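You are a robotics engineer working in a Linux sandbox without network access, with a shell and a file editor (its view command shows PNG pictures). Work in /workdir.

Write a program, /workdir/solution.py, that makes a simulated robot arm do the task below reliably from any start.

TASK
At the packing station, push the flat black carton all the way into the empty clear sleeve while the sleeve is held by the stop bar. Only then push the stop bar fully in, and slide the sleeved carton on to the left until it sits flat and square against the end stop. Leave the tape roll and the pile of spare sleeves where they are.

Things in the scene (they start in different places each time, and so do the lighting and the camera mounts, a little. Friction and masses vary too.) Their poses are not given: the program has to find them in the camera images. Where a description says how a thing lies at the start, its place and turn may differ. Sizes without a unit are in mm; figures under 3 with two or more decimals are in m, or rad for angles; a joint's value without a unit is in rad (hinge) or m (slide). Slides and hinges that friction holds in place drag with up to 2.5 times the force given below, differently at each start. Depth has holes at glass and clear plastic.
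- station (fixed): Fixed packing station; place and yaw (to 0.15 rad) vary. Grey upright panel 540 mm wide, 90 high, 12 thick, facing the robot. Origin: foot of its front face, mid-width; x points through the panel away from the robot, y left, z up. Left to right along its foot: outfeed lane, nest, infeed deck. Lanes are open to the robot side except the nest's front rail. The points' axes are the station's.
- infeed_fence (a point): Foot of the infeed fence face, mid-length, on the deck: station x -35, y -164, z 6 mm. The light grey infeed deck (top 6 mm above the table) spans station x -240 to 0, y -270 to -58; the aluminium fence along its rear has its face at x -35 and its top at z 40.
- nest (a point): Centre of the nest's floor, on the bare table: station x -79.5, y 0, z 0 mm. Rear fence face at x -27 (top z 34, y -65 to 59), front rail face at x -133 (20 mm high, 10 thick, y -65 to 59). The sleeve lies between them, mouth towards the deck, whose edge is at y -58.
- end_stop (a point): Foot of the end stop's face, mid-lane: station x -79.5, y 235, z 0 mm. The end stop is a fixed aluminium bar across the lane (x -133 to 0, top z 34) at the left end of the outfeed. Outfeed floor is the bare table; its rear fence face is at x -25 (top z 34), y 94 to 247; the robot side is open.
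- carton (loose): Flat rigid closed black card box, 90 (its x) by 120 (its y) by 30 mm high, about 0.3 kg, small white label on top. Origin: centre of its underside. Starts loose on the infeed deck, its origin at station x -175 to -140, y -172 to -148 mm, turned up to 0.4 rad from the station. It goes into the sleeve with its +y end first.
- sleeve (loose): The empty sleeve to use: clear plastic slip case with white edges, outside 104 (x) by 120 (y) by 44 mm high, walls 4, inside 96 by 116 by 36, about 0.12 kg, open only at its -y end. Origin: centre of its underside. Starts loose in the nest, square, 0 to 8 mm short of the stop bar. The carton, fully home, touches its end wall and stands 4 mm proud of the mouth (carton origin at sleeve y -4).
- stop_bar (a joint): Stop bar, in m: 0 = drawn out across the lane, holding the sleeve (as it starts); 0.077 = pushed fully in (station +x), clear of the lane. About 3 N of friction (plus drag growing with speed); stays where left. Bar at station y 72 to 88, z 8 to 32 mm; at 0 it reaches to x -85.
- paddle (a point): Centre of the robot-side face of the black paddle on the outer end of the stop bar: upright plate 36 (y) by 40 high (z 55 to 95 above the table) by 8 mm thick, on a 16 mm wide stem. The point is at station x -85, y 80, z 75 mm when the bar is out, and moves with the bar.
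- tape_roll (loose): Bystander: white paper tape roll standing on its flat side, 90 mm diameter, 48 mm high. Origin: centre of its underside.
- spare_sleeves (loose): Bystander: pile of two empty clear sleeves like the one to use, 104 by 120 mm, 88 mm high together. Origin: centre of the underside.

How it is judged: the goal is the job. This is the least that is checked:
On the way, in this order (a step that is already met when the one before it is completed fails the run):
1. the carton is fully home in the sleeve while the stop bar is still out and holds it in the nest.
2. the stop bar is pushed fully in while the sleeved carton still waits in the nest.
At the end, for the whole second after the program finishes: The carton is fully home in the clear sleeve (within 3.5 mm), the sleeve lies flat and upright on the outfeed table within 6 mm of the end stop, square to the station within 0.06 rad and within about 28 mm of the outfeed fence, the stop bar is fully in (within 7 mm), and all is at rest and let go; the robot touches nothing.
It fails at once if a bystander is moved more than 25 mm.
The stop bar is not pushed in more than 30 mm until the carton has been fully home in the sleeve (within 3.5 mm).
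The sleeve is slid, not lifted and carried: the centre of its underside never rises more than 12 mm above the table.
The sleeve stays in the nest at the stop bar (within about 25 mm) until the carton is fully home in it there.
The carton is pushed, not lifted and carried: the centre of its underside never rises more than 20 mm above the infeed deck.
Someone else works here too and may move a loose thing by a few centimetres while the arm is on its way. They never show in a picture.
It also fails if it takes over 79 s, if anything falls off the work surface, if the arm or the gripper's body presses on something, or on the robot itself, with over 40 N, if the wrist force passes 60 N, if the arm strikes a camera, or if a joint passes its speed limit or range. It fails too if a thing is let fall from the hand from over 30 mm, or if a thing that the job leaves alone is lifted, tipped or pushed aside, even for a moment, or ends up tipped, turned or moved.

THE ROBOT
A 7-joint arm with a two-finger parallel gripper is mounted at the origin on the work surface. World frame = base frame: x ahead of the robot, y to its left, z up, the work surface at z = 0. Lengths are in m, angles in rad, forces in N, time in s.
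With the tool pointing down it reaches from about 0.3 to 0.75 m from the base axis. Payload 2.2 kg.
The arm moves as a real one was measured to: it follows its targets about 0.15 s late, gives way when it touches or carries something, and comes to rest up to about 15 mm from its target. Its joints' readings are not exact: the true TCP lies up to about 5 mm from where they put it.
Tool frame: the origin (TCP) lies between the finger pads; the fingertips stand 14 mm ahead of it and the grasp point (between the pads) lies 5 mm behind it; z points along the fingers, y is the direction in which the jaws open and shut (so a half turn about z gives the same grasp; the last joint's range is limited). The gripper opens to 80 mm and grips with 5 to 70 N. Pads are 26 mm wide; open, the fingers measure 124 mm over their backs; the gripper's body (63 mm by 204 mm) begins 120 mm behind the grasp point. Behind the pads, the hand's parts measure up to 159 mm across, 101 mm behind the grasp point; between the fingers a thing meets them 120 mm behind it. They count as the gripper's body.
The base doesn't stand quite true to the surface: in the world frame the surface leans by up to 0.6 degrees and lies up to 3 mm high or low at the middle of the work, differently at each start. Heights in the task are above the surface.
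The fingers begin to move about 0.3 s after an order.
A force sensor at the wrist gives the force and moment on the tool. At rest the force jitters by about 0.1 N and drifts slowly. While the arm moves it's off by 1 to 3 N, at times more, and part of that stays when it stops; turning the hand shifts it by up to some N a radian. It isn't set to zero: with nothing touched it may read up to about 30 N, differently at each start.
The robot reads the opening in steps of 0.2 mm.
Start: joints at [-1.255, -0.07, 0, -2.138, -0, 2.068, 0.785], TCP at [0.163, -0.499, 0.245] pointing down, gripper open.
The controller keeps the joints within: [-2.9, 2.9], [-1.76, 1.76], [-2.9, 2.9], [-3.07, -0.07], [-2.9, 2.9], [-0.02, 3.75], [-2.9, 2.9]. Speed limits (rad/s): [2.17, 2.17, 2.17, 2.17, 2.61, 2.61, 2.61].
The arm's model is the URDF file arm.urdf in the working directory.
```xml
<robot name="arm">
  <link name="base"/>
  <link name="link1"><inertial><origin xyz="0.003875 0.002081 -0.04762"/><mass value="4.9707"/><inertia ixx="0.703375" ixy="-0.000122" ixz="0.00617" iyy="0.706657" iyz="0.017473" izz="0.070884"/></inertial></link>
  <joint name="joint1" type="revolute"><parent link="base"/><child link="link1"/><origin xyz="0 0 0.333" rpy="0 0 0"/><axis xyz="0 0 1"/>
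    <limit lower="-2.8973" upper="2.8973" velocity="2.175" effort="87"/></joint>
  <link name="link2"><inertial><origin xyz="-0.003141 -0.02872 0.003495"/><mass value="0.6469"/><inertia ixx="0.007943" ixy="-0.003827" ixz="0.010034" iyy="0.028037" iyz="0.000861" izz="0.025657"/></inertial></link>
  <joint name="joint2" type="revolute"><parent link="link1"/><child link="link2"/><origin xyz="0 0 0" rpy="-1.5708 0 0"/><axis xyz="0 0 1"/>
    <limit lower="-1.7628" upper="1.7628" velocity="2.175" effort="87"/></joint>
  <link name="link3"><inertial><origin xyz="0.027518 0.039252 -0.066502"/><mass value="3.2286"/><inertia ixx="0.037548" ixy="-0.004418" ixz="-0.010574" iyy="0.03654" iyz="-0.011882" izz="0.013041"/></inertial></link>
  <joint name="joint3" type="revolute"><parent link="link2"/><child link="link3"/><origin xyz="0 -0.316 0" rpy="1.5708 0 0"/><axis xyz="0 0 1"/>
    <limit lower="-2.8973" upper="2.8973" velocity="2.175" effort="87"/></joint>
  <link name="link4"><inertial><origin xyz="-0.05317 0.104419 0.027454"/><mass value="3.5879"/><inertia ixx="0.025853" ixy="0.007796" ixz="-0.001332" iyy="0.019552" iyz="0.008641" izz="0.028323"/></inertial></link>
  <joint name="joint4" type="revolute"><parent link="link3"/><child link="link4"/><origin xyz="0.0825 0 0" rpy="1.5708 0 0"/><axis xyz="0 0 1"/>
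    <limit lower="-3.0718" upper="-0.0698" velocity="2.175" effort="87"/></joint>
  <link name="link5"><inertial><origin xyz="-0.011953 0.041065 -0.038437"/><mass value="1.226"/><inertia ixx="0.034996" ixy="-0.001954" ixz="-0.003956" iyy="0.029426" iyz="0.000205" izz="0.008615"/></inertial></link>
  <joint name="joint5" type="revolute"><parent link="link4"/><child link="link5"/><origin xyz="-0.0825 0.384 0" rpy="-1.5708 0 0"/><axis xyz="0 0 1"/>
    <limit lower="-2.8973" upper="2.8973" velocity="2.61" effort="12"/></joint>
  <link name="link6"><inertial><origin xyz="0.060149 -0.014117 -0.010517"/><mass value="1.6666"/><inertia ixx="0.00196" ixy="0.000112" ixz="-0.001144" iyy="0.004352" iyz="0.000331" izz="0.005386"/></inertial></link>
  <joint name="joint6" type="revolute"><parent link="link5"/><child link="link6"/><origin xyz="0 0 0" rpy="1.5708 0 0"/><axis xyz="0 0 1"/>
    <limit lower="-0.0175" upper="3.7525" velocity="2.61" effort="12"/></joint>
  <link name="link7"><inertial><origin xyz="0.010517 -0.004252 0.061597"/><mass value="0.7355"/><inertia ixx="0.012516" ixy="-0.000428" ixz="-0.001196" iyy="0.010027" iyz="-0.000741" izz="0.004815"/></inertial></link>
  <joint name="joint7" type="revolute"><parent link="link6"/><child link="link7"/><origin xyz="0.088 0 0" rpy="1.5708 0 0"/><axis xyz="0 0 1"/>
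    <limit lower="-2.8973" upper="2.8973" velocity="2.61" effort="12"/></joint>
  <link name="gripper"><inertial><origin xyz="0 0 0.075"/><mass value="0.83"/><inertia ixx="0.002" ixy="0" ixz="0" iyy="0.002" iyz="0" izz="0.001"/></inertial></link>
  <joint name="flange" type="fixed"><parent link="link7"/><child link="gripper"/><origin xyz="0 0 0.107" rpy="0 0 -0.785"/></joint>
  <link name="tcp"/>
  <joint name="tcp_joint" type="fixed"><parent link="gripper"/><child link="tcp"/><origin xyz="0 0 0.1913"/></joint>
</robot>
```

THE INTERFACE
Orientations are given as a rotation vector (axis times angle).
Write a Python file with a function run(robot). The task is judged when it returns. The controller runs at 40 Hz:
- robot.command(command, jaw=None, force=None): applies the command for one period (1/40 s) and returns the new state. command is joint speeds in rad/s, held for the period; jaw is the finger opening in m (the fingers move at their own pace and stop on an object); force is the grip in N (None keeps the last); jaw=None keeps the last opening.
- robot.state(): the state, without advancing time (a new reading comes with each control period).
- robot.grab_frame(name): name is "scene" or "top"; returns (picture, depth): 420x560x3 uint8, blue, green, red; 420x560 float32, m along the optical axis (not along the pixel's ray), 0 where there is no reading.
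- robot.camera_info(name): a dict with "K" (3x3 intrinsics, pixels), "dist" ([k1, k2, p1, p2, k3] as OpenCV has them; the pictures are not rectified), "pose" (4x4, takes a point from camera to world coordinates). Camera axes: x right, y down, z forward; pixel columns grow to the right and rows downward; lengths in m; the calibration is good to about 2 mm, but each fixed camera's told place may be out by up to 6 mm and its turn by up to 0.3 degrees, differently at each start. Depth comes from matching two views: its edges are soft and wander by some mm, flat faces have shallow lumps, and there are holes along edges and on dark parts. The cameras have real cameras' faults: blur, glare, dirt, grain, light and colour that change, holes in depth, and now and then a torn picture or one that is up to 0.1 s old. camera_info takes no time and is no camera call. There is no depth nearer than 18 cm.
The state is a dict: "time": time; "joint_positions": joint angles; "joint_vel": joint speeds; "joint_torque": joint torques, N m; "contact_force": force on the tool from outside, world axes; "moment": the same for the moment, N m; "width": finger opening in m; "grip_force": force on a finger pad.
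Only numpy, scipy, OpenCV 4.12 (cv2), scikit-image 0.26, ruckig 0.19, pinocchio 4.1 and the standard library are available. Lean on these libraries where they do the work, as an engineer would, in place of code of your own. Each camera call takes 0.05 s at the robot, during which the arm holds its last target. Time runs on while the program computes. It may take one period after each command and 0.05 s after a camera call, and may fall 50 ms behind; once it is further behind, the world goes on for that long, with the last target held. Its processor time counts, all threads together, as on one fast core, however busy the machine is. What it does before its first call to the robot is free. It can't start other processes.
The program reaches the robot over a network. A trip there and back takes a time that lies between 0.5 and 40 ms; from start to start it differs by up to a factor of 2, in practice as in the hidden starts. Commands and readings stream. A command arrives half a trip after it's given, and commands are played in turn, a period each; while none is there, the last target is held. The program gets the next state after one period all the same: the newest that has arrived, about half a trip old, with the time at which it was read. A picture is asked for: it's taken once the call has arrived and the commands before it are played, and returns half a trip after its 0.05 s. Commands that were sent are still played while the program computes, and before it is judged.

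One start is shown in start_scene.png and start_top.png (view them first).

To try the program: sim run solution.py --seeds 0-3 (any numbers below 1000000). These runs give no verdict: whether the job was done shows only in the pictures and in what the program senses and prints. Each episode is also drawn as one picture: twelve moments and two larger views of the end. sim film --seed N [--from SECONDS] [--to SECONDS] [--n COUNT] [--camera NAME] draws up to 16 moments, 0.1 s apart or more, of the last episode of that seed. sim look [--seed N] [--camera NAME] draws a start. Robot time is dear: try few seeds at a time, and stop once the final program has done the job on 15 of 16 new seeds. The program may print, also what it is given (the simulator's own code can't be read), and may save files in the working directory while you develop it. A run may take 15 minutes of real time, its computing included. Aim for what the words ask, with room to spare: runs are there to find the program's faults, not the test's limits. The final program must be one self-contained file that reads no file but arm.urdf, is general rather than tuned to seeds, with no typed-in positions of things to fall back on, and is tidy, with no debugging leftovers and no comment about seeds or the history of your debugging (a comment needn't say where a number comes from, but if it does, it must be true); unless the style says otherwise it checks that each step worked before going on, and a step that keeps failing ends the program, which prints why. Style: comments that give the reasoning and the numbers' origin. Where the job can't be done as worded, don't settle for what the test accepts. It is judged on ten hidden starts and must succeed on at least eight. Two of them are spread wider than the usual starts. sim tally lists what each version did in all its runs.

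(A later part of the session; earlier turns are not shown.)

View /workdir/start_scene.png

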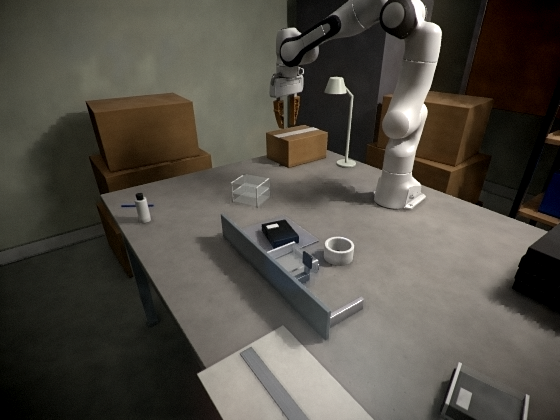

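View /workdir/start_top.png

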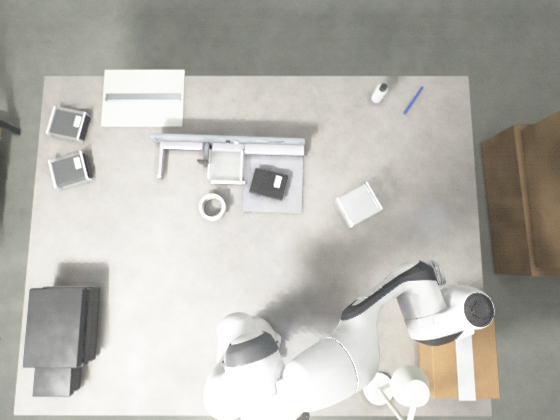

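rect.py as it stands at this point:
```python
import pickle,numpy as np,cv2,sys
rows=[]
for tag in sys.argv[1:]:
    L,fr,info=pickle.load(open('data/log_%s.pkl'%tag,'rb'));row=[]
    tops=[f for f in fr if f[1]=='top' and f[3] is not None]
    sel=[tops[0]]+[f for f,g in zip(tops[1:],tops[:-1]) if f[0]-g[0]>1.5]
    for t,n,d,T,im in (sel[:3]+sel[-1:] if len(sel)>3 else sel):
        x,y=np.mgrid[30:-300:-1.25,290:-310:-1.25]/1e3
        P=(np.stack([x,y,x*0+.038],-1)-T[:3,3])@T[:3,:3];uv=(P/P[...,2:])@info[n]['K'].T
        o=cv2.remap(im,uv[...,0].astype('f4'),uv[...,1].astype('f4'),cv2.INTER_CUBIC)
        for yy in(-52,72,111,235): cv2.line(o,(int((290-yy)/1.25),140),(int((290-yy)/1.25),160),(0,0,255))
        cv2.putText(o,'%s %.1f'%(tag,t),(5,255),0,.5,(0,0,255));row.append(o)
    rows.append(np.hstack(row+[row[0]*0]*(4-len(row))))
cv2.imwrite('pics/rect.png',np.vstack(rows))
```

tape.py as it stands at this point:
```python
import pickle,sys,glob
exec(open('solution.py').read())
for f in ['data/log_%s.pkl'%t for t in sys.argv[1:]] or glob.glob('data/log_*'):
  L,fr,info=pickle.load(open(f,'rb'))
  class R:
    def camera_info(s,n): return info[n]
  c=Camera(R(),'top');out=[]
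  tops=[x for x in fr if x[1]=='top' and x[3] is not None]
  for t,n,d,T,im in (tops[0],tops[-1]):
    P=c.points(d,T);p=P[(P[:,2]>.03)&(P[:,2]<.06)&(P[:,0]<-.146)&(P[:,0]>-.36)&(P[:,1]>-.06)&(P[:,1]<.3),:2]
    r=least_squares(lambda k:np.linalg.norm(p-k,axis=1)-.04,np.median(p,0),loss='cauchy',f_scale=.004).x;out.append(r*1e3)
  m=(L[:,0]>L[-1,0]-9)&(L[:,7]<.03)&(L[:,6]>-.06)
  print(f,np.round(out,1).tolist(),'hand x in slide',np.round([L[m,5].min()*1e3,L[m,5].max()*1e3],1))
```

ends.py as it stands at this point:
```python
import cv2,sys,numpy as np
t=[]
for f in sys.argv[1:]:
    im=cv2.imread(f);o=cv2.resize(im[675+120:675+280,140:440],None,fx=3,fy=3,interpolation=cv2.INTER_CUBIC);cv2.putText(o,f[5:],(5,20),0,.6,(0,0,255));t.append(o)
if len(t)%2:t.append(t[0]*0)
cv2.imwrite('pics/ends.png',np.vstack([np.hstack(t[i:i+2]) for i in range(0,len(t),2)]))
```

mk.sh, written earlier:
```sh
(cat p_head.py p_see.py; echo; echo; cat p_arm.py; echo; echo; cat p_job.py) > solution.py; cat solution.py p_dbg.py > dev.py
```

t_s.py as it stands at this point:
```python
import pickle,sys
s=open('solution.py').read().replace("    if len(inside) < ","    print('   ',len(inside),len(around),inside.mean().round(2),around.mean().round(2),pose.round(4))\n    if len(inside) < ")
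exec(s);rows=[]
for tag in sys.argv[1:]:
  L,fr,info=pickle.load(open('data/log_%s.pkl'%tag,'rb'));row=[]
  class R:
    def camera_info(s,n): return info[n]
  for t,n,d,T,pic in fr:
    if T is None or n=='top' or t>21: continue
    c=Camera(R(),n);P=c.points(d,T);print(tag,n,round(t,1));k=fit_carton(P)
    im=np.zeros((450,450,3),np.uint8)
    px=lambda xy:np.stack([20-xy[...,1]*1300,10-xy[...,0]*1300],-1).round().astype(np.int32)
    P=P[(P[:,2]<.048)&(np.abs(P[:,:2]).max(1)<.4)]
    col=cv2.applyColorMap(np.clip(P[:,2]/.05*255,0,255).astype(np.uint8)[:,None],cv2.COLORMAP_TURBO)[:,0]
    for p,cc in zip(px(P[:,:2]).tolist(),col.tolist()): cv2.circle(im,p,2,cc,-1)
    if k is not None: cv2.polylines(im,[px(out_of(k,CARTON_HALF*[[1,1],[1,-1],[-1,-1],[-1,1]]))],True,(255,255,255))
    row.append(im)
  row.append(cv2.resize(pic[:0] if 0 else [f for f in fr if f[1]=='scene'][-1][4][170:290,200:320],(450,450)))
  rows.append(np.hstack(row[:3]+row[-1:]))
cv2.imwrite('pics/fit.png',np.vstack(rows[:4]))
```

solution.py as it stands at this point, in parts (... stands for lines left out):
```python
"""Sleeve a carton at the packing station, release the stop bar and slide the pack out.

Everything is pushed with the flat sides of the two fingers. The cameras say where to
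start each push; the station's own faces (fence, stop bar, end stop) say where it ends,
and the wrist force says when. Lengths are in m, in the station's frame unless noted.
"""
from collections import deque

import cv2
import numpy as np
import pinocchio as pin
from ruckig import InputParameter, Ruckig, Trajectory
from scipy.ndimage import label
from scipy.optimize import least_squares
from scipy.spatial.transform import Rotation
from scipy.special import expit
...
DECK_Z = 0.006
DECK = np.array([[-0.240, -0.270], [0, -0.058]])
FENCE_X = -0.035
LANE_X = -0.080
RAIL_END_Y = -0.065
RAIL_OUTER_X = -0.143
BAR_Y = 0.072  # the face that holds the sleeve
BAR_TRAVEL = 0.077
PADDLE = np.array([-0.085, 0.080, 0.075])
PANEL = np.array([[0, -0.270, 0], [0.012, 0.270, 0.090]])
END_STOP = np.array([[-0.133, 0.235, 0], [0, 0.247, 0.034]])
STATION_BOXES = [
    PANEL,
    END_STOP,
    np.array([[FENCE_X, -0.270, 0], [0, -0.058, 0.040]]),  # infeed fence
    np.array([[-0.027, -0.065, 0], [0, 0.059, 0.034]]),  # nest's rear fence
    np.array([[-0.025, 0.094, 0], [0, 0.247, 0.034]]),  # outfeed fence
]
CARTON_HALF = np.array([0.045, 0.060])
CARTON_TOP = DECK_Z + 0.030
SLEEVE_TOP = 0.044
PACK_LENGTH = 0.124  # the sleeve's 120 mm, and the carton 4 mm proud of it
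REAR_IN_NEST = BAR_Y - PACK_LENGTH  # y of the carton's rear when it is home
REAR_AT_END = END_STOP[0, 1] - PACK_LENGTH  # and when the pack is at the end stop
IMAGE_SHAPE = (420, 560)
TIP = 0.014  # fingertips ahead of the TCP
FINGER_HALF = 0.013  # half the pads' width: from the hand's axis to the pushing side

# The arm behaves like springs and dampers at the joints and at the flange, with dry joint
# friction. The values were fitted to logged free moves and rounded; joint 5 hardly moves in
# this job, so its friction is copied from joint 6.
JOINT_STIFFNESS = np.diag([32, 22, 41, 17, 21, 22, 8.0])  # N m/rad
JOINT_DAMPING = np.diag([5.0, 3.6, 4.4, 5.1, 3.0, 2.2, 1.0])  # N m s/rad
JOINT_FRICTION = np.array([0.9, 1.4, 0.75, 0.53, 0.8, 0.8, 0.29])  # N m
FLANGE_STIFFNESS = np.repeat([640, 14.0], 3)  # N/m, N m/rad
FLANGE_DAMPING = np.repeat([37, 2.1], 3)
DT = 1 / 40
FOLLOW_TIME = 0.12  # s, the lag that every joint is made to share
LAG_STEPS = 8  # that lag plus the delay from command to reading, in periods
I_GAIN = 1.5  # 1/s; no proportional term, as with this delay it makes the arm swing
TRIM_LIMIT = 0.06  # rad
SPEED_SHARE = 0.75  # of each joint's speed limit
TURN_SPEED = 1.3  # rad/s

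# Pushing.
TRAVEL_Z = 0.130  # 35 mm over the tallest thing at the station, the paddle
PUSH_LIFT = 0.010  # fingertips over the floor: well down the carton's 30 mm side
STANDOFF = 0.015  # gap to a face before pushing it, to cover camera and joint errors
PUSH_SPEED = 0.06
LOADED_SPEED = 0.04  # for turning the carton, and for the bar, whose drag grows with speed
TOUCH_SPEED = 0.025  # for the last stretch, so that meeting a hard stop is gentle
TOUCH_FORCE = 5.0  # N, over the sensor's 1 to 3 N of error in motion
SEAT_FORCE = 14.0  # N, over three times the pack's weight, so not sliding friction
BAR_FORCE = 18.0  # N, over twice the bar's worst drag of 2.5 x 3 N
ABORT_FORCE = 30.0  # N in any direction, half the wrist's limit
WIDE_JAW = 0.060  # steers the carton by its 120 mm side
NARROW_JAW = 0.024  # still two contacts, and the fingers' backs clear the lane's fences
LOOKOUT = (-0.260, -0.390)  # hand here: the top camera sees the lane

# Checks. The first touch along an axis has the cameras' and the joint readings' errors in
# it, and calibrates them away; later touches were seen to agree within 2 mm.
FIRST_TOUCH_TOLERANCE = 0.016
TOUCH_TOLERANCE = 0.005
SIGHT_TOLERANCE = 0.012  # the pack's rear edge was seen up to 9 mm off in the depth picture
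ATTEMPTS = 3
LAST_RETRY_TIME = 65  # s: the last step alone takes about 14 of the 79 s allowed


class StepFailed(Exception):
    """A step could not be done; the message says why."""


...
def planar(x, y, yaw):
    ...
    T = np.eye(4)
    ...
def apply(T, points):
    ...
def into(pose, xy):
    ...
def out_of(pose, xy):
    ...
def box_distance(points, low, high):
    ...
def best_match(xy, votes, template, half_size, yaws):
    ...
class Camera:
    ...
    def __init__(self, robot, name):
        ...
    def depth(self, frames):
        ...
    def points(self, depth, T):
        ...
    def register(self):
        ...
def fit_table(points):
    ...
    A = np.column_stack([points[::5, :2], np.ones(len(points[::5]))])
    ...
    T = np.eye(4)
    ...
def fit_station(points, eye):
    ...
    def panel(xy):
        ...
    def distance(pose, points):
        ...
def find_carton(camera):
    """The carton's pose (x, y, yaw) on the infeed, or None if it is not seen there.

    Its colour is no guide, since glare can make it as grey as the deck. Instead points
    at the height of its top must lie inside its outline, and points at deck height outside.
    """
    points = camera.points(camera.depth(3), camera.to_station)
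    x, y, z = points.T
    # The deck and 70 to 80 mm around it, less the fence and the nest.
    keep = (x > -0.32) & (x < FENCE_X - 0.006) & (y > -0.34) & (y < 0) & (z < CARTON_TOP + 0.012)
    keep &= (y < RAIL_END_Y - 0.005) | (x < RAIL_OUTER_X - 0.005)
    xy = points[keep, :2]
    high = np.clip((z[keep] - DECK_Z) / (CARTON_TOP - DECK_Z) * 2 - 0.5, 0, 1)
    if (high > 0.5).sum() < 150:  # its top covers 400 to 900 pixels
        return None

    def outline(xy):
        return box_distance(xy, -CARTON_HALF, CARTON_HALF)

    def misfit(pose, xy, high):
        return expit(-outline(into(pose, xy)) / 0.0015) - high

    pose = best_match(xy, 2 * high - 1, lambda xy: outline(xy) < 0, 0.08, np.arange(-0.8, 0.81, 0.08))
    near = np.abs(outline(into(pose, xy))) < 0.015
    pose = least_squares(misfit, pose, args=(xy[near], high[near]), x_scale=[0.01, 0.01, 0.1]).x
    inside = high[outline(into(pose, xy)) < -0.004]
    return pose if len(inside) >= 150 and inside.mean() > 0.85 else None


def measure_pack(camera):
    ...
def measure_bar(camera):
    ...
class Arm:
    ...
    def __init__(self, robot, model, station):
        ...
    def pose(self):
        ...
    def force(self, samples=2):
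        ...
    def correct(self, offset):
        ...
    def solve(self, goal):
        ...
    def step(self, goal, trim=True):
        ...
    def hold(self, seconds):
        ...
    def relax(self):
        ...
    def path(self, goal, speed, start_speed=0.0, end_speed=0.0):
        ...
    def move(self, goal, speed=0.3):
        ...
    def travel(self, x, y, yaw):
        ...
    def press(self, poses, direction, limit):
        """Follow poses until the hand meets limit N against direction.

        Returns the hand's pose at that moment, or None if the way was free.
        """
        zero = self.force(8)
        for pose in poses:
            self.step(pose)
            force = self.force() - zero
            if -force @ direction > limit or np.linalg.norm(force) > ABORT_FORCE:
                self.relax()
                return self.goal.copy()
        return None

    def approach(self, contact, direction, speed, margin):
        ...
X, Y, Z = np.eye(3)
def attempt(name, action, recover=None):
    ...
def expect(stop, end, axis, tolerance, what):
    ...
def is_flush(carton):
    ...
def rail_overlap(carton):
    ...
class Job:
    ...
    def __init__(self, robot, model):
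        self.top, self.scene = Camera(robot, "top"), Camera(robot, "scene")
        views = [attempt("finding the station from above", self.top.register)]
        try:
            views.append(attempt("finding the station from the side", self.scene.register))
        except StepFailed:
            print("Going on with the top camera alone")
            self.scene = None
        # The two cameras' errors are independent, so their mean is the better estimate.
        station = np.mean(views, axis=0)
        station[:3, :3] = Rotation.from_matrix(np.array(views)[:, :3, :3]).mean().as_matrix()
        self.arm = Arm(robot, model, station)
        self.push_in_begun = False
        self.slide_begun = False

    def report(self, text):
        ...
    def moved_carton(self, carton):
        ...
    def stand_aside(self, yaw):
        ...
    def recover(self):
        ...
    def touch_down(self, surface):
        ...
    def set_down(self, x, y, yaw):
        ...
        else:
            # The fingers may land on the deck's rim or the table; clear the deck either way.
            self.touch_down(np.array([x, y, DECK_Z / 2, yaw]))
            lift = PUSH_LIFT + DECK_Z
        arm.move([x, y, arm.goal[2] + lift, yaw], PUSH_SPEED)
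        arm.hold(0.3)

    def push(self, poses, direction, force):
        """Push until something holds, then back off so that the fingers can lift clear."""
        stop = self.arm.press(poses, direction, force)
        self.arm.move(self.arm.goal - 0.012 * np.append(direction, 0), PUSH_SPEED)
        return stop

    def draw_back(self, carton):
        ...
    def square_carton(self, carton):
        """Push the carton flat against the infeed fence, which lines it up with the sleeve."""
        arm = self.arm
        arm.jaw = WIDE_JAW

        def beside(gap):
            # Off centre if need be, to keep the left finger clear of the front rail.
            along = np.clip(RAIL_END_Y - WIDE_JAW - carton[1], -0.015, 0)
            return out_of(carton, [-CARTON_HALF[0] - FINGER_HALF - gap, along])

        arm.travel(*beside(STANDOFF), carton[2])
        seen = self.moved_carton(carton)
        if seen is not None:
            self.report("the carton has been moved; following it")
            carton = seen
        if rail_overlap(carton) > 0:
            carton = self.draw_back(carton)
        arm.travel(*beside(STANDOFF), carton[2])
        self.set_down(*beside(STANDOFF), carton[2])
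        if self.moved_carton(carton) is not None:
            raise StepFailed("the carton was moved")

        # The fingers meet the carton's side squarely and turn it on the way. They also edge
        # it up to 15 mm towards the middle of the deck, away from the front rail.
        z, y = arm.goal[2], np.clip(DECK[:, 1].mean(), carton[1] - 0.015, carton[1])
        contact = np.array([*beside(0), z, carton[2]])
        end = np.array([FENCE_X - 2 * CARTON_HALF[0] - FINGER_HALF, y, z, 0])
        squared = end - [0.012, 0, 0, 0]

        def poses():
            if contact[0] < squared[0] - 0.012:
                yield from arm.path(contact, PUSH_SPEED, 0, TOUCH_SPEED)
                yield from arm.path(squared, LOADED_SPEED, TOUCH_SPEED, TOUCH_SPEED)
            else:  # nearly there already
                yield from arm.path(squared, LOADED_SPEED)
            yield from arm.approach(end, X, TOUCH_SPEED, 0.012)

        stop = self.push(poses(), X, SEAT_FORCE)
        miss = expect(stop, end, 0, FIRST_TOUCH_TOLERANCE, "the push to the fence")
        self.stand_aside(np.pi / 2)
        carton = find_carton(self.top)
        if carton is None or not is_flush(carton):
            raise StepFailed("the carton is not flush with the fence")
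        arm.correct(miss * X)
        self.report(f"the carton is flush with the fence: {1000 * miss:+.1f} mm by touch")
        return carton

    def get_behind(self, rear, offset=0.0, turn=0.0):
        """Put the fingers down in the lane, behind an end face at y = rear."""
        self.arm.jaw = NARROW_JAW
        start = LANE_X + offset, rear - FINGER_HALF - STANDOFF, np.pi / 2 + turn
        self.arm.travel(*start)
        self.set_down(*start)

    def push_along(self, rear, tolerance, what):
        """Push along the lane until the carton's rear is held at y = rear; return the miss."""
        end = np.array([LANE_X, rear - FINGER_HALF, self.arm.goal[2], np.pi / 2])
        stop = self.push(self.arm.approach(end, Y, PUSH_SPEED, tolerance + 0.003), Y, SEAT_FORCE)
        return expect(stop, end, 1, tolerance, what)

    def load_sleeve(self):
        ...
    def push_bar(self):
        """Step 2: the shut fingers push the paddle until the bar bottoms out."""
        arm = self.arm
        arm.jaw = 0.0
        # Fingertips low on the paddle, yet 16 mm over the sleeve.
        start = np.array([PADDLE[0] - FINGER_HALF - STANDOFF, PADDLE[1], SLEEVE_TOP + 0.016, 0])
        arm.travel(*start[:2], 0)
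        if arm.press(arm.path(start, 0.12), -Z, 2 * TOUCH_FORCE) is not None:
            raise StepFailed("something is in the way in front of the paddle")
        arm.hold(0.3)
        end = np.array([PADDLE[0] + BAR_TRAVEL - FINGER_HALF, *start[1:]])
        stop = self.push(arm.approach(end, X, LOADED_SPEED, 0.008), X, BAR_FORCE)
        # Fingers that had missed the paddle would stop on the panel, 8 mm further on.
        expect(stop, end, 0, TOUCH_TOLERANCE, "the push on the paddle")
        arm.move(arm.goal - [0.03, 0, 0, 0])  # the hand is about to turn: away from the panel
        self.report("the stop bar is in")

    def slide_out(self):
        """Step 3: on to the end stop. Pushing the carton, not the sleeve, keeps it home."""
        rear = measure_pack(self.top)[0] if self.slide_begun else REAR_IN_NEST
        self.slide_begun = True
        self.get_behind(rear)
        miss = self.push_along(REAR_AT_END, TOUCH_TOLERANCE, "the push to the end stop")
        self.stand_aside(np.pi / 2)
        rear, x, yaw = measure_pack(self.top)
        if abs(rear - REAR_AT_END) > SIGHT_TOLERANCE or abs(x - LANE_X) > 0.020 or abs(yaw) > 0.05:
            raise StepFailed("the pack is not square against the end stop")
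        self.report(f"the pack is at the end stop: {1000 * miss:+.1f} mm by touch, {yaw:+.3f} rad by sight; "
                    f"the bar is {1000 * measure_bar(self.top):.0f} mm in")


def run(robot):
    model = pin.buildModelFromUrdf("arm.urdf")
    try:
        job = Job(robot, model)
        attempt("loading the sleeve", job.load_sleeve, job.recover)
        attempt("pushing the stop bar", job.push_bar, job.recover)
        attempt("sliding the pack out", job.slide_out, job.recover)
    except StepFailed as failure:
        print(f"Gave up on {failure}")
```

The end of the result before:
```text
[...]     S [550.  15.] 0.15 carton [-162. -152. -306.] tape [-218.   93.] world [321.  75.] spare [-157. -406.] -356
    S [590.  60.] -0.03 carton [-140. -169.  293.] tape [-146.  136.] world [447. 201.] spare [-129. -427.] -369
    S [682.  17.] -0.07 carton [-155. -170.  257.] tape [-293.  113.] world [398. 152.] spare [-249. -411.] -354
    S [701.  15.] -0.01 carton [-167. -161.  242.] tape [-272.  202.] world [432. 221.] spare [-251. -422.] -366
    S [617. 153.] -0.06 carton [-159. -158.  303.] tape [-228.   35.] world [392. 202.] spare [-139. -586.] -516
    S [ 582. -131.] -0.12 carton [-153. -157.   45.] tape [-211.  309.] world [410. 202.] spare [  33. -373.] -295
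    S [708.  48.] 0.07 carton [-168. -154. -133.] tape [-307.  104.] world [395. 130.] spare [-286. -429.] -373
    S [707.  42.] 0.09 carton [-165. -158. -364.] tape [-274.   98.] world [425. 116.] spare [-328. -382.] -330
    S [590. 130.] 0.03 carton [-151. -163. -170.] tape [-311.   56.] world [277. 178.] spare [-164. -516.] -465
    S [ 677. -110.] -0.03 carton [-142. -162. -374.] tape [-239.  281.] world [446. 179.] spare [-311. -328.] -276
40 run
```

```bash
cd /workdir; python3 - <<'E'
s=open('p_see.py').read()
s+='''

def tape_clearance(camera):
    """The gap between the tape roll and the pack's way out; negative if the roll is in it.

    The roll is fitted as a ring, which averages out the wander of the depth's edges.
    """
    points = camera.points(camera.depth(3), camera.to_station)
    x, y, z = points.T
    # Things about as high as the roll near the outfeed, less the nest, bar and end stop.
    keep = (np.abs(z - TAPE_HEIGHT) < 0.016) & (x > -0.36) & (x < -0.04) & (y > -0.05) & (y < 0.34)
    keep &= ((x < RAIL_OUTER_X) | (y > 0.1)) & (box_distance(points, *END_STOP) > 0.008)
    xy = points[keep, :2]
    if len(xy) < 100:  # the roll's rim covers about 200 pixels
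        return np.inf

    def off_rim(xy):
        return np.linalg.norm(xy, axis=-1) - (TAPE_RADIUS - 0.005)  # the rim looks 10 mm wide

    centre = best_match(xy, np.ones(len(xy)), lambda xy: np.abs(off_rim(xy)) < 0.006, 0.05, [0])[:2]
    rim = xy[np.abs(off_rim(xy - centre)) < 0.012]
    if len(rim) < 100:
        return np.inf
    centre = least_squares(lambda centre: off_rim(rim - centre), centre, x_scale=0.01).x
    return box_distance(centre, *WAY_OUT) - TAPE_RADIUS
'''
open('p_see.py','w').write(s)
s=open('p_head.py').read()
s=s.replace("IMAGE_SHAPE =","""WAY_OUT = np.array([[-0.129, BAR_Y], [-0.025, 0.235]])  # the sleeve's 104 mm, along the outfeed fence
TAPE_RADIUS = 0.045
TAPE_HEIGHT = 0.048
IMAGE_SHAPE =""")
s=s.replace("PUSH_SPEED = 0.06","PUSH_SPEED = 0.07").replace("the last step alone takes about 14 of","the last step alone takes about 13 of")
open('p_head.py','w').write(s)
s=open('p_job.py').read()
s=s.replace("        self.slide_begun = False\n","")
a=s.index("        arm.move(arm.goal - [0.03");b=s.index("        rear, x, yaw = measure_pack")
s=s[:a]+'''        self.stand_aside(np.pi / 2)
        travel = measure_bar(self.top)
        if travel < BAR_TRAVEL - 0.007:
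            raise StepFailed(f"the bar is only {1000 * travel:.0f} mm in")
        self.report(f"the stop bar is in: {1000 * miss:+.1f} mm by touch, {1000 * travel:.0f} mm by sight")

    def slide_out(self):
        """Step 3: on to the end stop. Pushing the carton, not the sleeve, keeps it home."""
        # The roll is to be left alone and the pack may not be lifted, so if the roll stands
        # in the lane there is no way to finish: the pack stays in the nest.
        gap = tape_clearance(self.top)
        if gap < 0:
            raise StepFailed(f"the tape roll stands {-1000 * gap:.0f} mm into the outfeed lane, "
                             "and the pack cannot reach the end stop without moving it")
        # The roll may be close beside the lane. Pushing on the robot's side of the centre
        # turns the pack's nose to the fence, and drifting towards it brings the tail along.
        self.get_behind(measure_pack(self.top)[0], offset=-0.011, turn=-0.02)
        miss = self.push_along(REAR_AT_END, TOUCH_TOLERANCE, "the push to the end stop", offset=-0.003)
        self.stand_aside(np.pi / 2)
'''+s[b:]
s=s.replace('''        expect(stop, end, 0, TOUCH_TOLERANCE, "the push on''','''        miss = expect(stop, end, 0, TOUCH_TOLERANCE, "the push on''')
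s=s.replace("def push_along(self, rear, tolerance, what):","def push_along(self, rear, tolerance, what, offset=0.0):").replace("end = np.array([LANE_X, rear","end = np.array([LANE_X + offset, rear")
s=s.replace('''{yaw:+.3f} rad by sight; "
                    f"the bar is {1000 * measure_bar(self.top):.0f} mm in")''','''"
                    f"x {1000 * x:.0f} mm and {yaw:+.3f} rad by sight")''')
s=s.replace("""    def push(self, poses, direction, force):
        \"\"\"Push until something holds, then back off so that the fingers can lift clear.\"\"\"""","""    def push(self, poses, direction, force, back_off=0.012):
        \"\"\"Push until something holds, then back off so that the fingers can lift clear.\"\"\"""").replace("self.arm.goal - 0.012 * np.append(direction, 0), PUSH_SPEED)","self.arm.goal - back_off * np.append(direction, 0), 0.1)").replace("X, BAR_FORCE)","X, BAR_FORCE, back_off=0.03)")
open('p_job.py','w').write(s)
E
sh mk.sh; cat > t_t.py <<'E'
import pickle,glob
exec(open('solution.py').read());ims=[]
for f in sorted(glob.glob('data/sv_*')):
    d,T,info,im,r=pickle.load(open(f,'rb'))
    class R:
        def camera_info(s,n): return info
    c=Camera(R(),'top');c.to_station=T;c.depth=lambda k:d;g=tape_clearance(c);print(round(g*1e3,1),(r*1e3).round(),end=' | ')
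    if g<.04:
        x,y=np.mgrid[0:-280:-.6,280:20:-.6]/1e3
        P=(np.stack([x,y,x*0+.046],-1)-T[:3,3])@T[:3,:3];uv=(P/P[...,2:])@info['K'].T
        o=cv2.remap(im,uv[...,0].astype('f4'),uv[...,1].astype('f4'),cv2.INTER_CUBIC)
        for xx,col in((.025,(0,255,0)),(.129,(0,255,0)),(.129+g,(0,0,255))): cv2.line(o,(0,round(xx/.0006)),(434,round(xx/.0006)),col)
        cv2.putText(o,'%.1f'%(g*1e3),(5,455),0,.6,(0,0,255));ims.append(o)
ims+=[ims[0]*0]*(-len(ims)%4)
cv2.imwrite('pics/fit.png',np.vstack([np.hstack(ims[i:i+4]) for i in range(0,len(ims),4)][:3]))
E
python3 t_t.py
```

View /workdir/pics/fit.png

```text
76.1 [-250.  213.] | 39.5 [-214.   79.] | 174.4 [-346.   35.] | 144.2 [-318.   97.] | 62.9 [-232.   39.] | 111.5 [-285.   55.] | 99.1 [-273.  124.] | 45.2 [-219.  127.] | 36.2 [-210.   94.] | 66.8 [-216.    2.] | -30.3 [-144.  150.] | 100.9 [-266.   21.] | 35.7 [-210.  205.] | 93.9 [-268.  116.] | 28.8 [-203.  112.] | -2.4 [-171.  162.] | 55.9 [-230.  198.] | 66.8 [-241.  136.] | 79.8 [-254.  196.] | 59.4 [-234.  119.] | 39.5 [-214.   76.] | 157.2 [-331.   74.] | 3.6 [-179.  136.] | 119.8 [-294.  198.] | 6.6 [-181.  166.] | 131.4 [-306.  238.] | 46.3 [-221.  214.] | -19.8 [-155.  137.] | 79.4 [-246.   28.] | 43.7 [-218.   93.] | 95.6 [-270.  145.] | -28.0 [-146.  136.] | 118.7 [-293.  113.] | 97.3 [-272.  202.] | 60.3 [-228.   35.] | 66.5 [-211.  309.] | 100.2 [-274.   98.] | 132.2 [-307.  104.] | 138.1 [-311.   56.] | 74.3 [-239.  281.] |
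```

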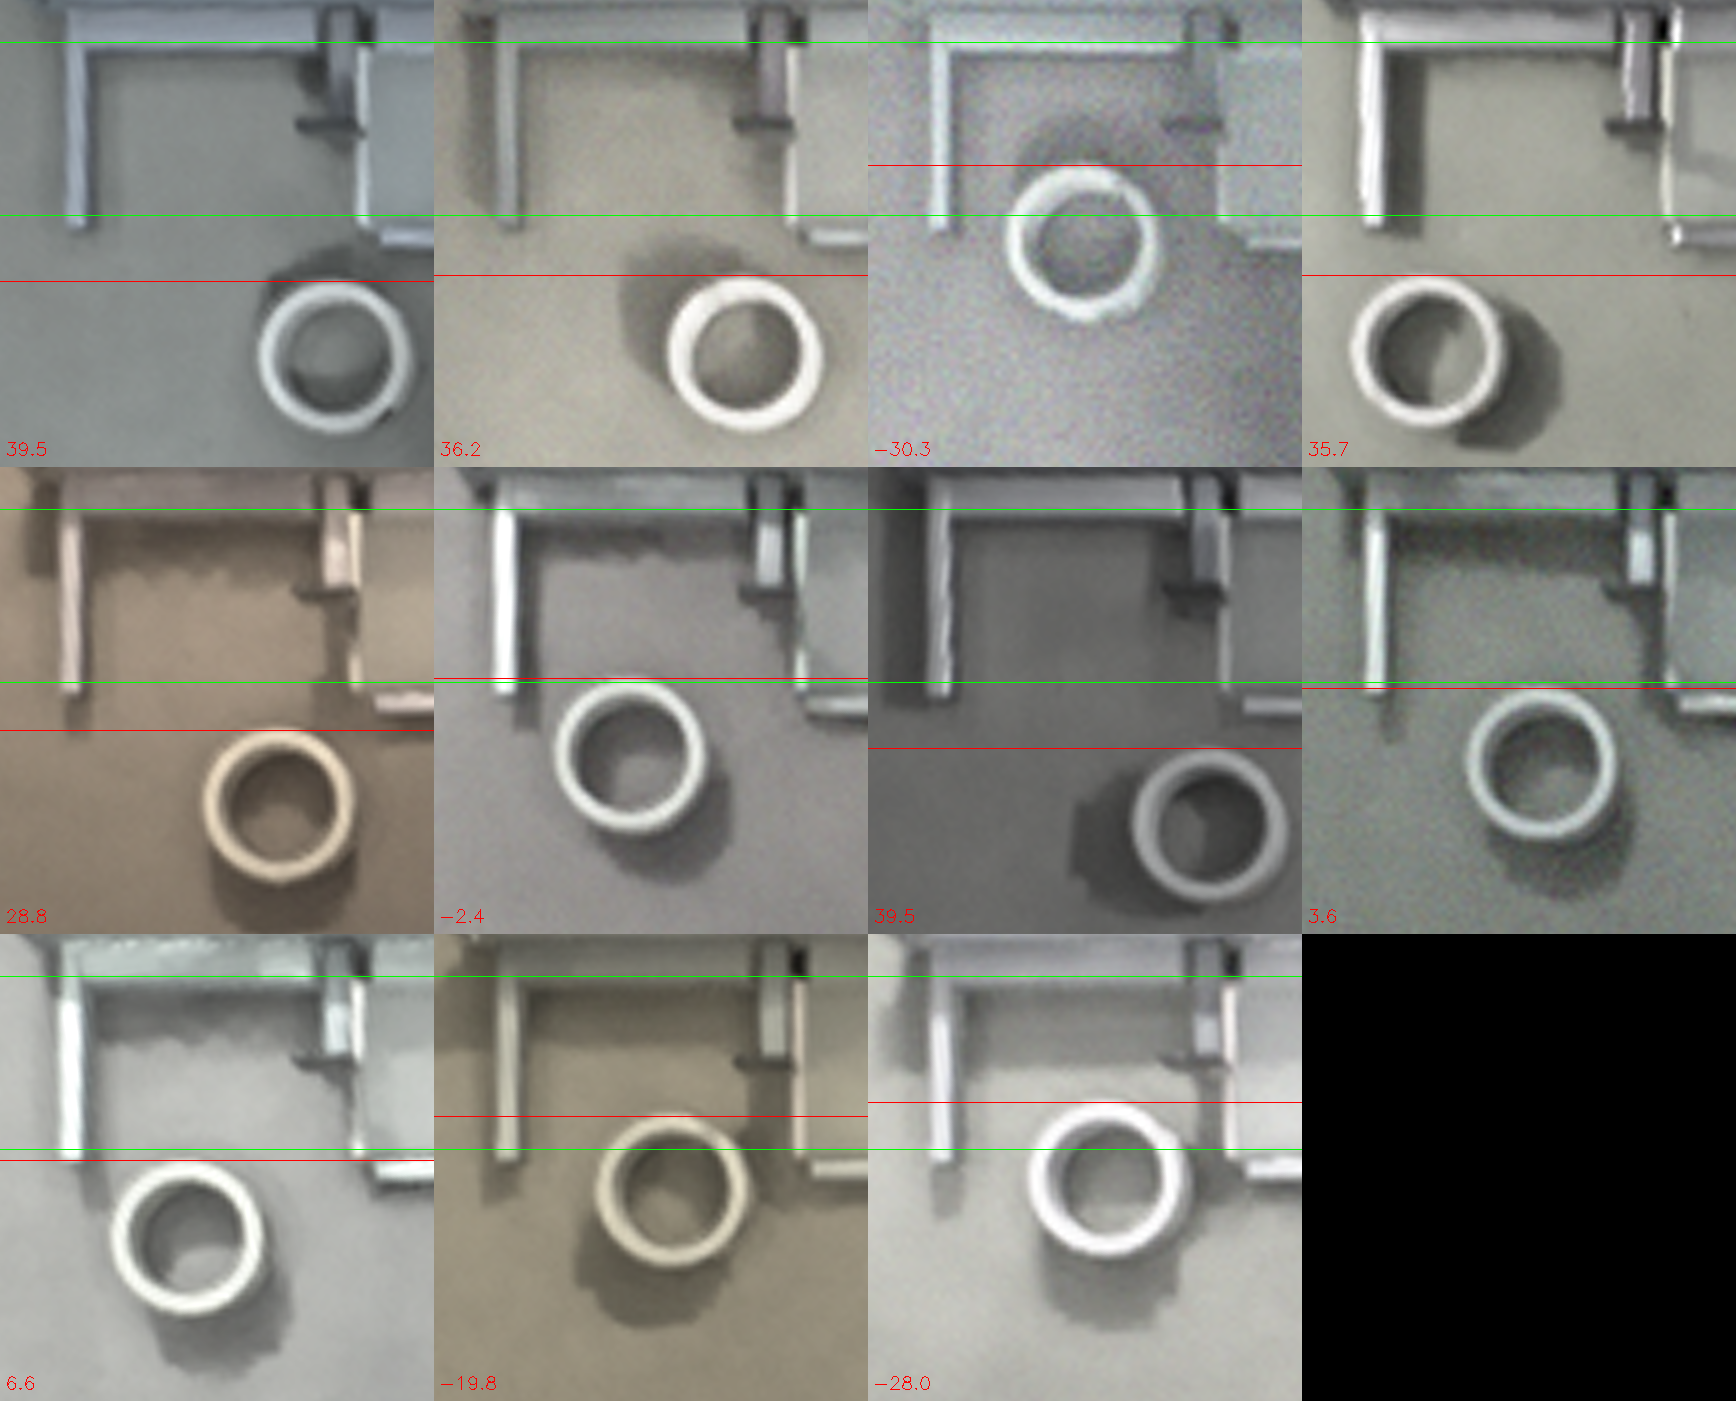

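```bash
cd /workdir; for s in 222 224 211; do sim run dev.py --seeds $s & done | tee o.txt; wait; T=$(awk '/^ *log /{print $2}' o.txt); python3 rect.py $T; python3 tape.py $T
```

View /workdir/pics/rect.png

```text
seed 211: ran (41.09 s, 0.55 s of it while the program computed)
  peaks (forces smoothed over 0.04 s; joint_speed as a share of its limit): {'wrist_N': 20.77, 'joint_speed': 0.66}
  printed:
     14.6 s  the carton is flush with the fence: +4.9 mm by touch
     26.9 s  the carton is home: -0.1 mm by touch, +1.2 mm by sight
     38.2 s  the stop bar is in: +0.2 mm by touch, 77 mm by sight
    sliding the pack out: the tape roll stands 30 mm into the outfeed lane, and the pack cannot reach the end stop without moving it
    sliding the pack out: the tape roll stands 30 mm into the outfeed lane, and the pack cannot reach the end stop without moving it
    sliding the pack out: the tape roll stands 30 mm into the outfeed lane, and the pack cannot reach the end stop without moving it
    Gave up on sliding the pack out: the tape roll stands 30 mm into the outfeed lane, and the pack cannot reach the end stop without moving it
    log 271939
seed 211 drawn, picture: /workdir/pics/film_63_211.png
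1 run
seed 224: ran (52.25 s, 0.53 s of it while the program computed)
  peaks (forces smoothed over 0.04 s; joint_speed as a share of its limit): {'wrist_N': 20.32, 'joint_speed': 0.67}
  printed:
     14.0 s  the carton is flush with the fence: +0.4 mm by touch
     26.3 s  the carton is home: -4.1 mm by touch, -0.6 mm by sight
     37.6 s  the stop bar is in: +1.3 mm by touch, 77 mm by sight
     50.8 s  the pack is at the end stop: +0.1 mm by touch, x -79 mm and +0.006 rad by sight
    log 218430
seed 222: ran (52.31 s, 0.57 s of it while the program computed)
  peaks (forces smoothed over 0.04 s; joint_speed as a share of its limit): {'wrist_N': 21.33, 'joint_speed': 0.64}
  printed:
     14.0 s  the carton is flush with the fence: -1.8 mm by touch
     26.4 s  the carton is home: -2.6 mm by touch, -3.5 mm by sight
     37.6 s  the stop bar is in: +1.5 mm by touch, 76 mm by sight
     50.8 s  the pack is at the end stop: +0.1 mm by touch, x -79 mm and +0.003 rad by sight
    log 041304
seed 224 drawn, picture: /workdir/pics/film_62_224.png
1 run
seed 222 drawn, picture: /workdir/pics/film_64_222.png
1 run
Traceback (most recent call last):
  File "/workdir/tape.py", line 13, in <module>
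    print(f,np.round(out,1).tolist(),'hand x in slide',np.round([L[m,5].min()*1e3,L[m,5].max()*1e3],1))
                                                                 ~~~~~~~~~~^^
ValueError: zero-size array to reduction operation minimum which has no identity
```

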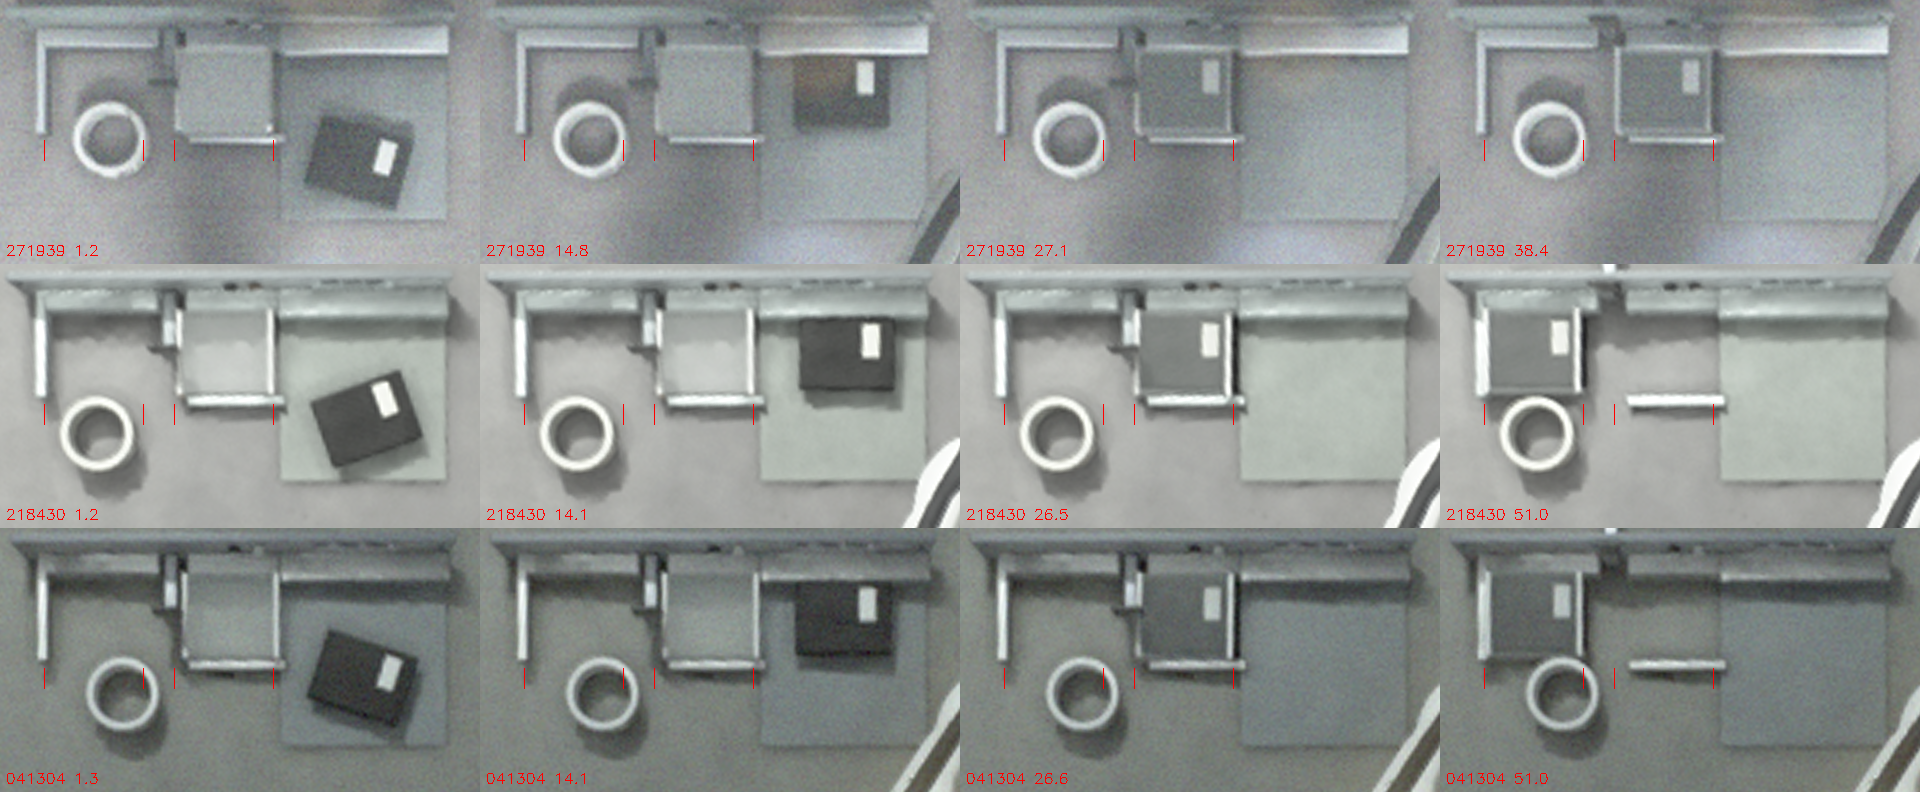

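```bash
cd /workdir; python3 tape.py 218430 041304; python3 - <<'E'
s=open('p_see.py').read()
s=s.replace('''def tape_clearance(camera):
    """The gap between the tape roll and the pack's way out; negative if the roll is in it.''','''def find_tape(camera):
    """The tape roll's centre (x, y), or None if it is nowhere near the outfeed.''').replace("return np.inf","return None")
s=s.replace('''    centre = least_squares(lambda centre: off_rim(rim - centre), centre, x_scale=0.01).x
    return box_distance(centre, *WAY_OUT) - TAPE_RADIUS
''','''    return least_squares(lambda centre: off_rim(rim - centre), centre, x_scale=0.01).x
''')
open('p_see.py','w').write(s)
s=open('p_job.py').read()
s=s.replace("        gap = tape_clearance(self.top)\n","        tape = find_tape(self.top)\n        gap = np.inf if tape is None else box_distance(tape, *WAY_OUT) - TAPE_RADIUS\n")
s=s.replace('''rad by sight")
''','''rad by sight")
        tape_now = find_tape(self.top)
        if tape is not None and tape_now is not None:
            self.report(f"the tape roll was {1000 * gap:.0f} mm clear of the lane and is "
                        f"{1000 * np.linalg.norm(tape_now - tape):.0f} mm from where it stood")
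''')
open('p_job.py','w').write(s)
s=open('p_head.py').read()
s=s.replace('''and the wrist force says when. Lengths are in m, in the station's frame unless noted.
''','''and the wrist force says when. If the tape roll stands in the outfeed lane, the job cannot
be finished without moving it: the program then leaves the pack in the nest and says so.

Lengths are in m, in the station's frame unless noted.
''')
open('p_head.py','w').write(s)
E
sh mk.sh; for s in 225 229 235; do sim run solution.py --seeds $s & done | tee o.txt; wait; python3 ends.py $(grep -o 'pics/film.*png' o.txt)
```

View /workdir/pics/ends.png

```text
data/log_218430.pkl [[-182.3, 166.2], [-181.5, 166.3]] hand x in slide [-88.8 -82.3]
data/log_041304.pkl [[-179.2, 135.9], [-178.7, 136.3]] hand x in slide [-88.9 -82.3]
seed 235: ran (52.08 s, 0.44 s of it while the program computed)
  peaks (forces smoothed over 0.04 s; joint_speed as a share of its limit): {'wrist_N': 21.44, 'joint_speed': 0.64}
  printed:
     13.6 s  the carton is flush with the fence: -3.7 mm by touch
     26.0 s  the carton is home: -4.2 mm by touch, -5.1 mm by sight
     37.2 s  the stop bar is in: +1.6 mm by touch, 75 mm by sight
     50.5 s  the pack is at the end stop: +0.0 mm by touch, x -80 mm and +0.005 rad by sight
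     50.5 s  the tape roll was 66 mm clear of the lane and is 0 mm from where it stood
seed 225: ran (52.85 s, 0.5 s of it while the program computed)
  peaks (forces smoothed over 0.04 s; joint_speed as a share of its limit): {'wrist_N': 20.6, 'joint_speed': 0.63}
  printed:
     14.4 s  the carton is flush with the fence: -0.5 mm by touch
     26.8 s  the carton is home: -3.8 mm by touch, +0.3 mm by sight
     38.0 s  the stop bar is in: +0.6 mm by touch, 76 mm by sight
     51.2 s  the pack is at the end stop: +0.2 mm by touch, x -80 mm and +0.002 rad by sight
     51.2 s  the tape roll was 131 mm clear of the lane and is 1 mm from where it stood
seed 229: ran (51.96 s, 0.39 s of it while the program computed)
  peaks (forces smoothed over 0.04 s; joint_speed as a share of its limit): {'wrist_N': 20.12, 'joint_speed': 0.67}
  printed:
     13.5 s  the carton is flush with the fence: -3.1 mm by touch
     25.8 s  the carton is home: -4.2 mm by touch, -1.1 mm by sight
     37.1 s  the stop bar is in: +1.7 mm by touch, 77 mm by sight
     50.3 s  the pack is at the end stop: +0.0 mm by touch, x -79 mm and -0.002 rad by sight
     50.3 s  the tape roll was 95 mm clear of the lane and is 1 mm from where it stood
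seed 235 drawn, picture: /workdir/pics/film_65_235.png
1 run
seed 225 drawn, picture: /workdir/pics/film_67_225.png
1 run
seed 229 drawn, picture: /workdir/pics/film_66_229.png
1 run
```

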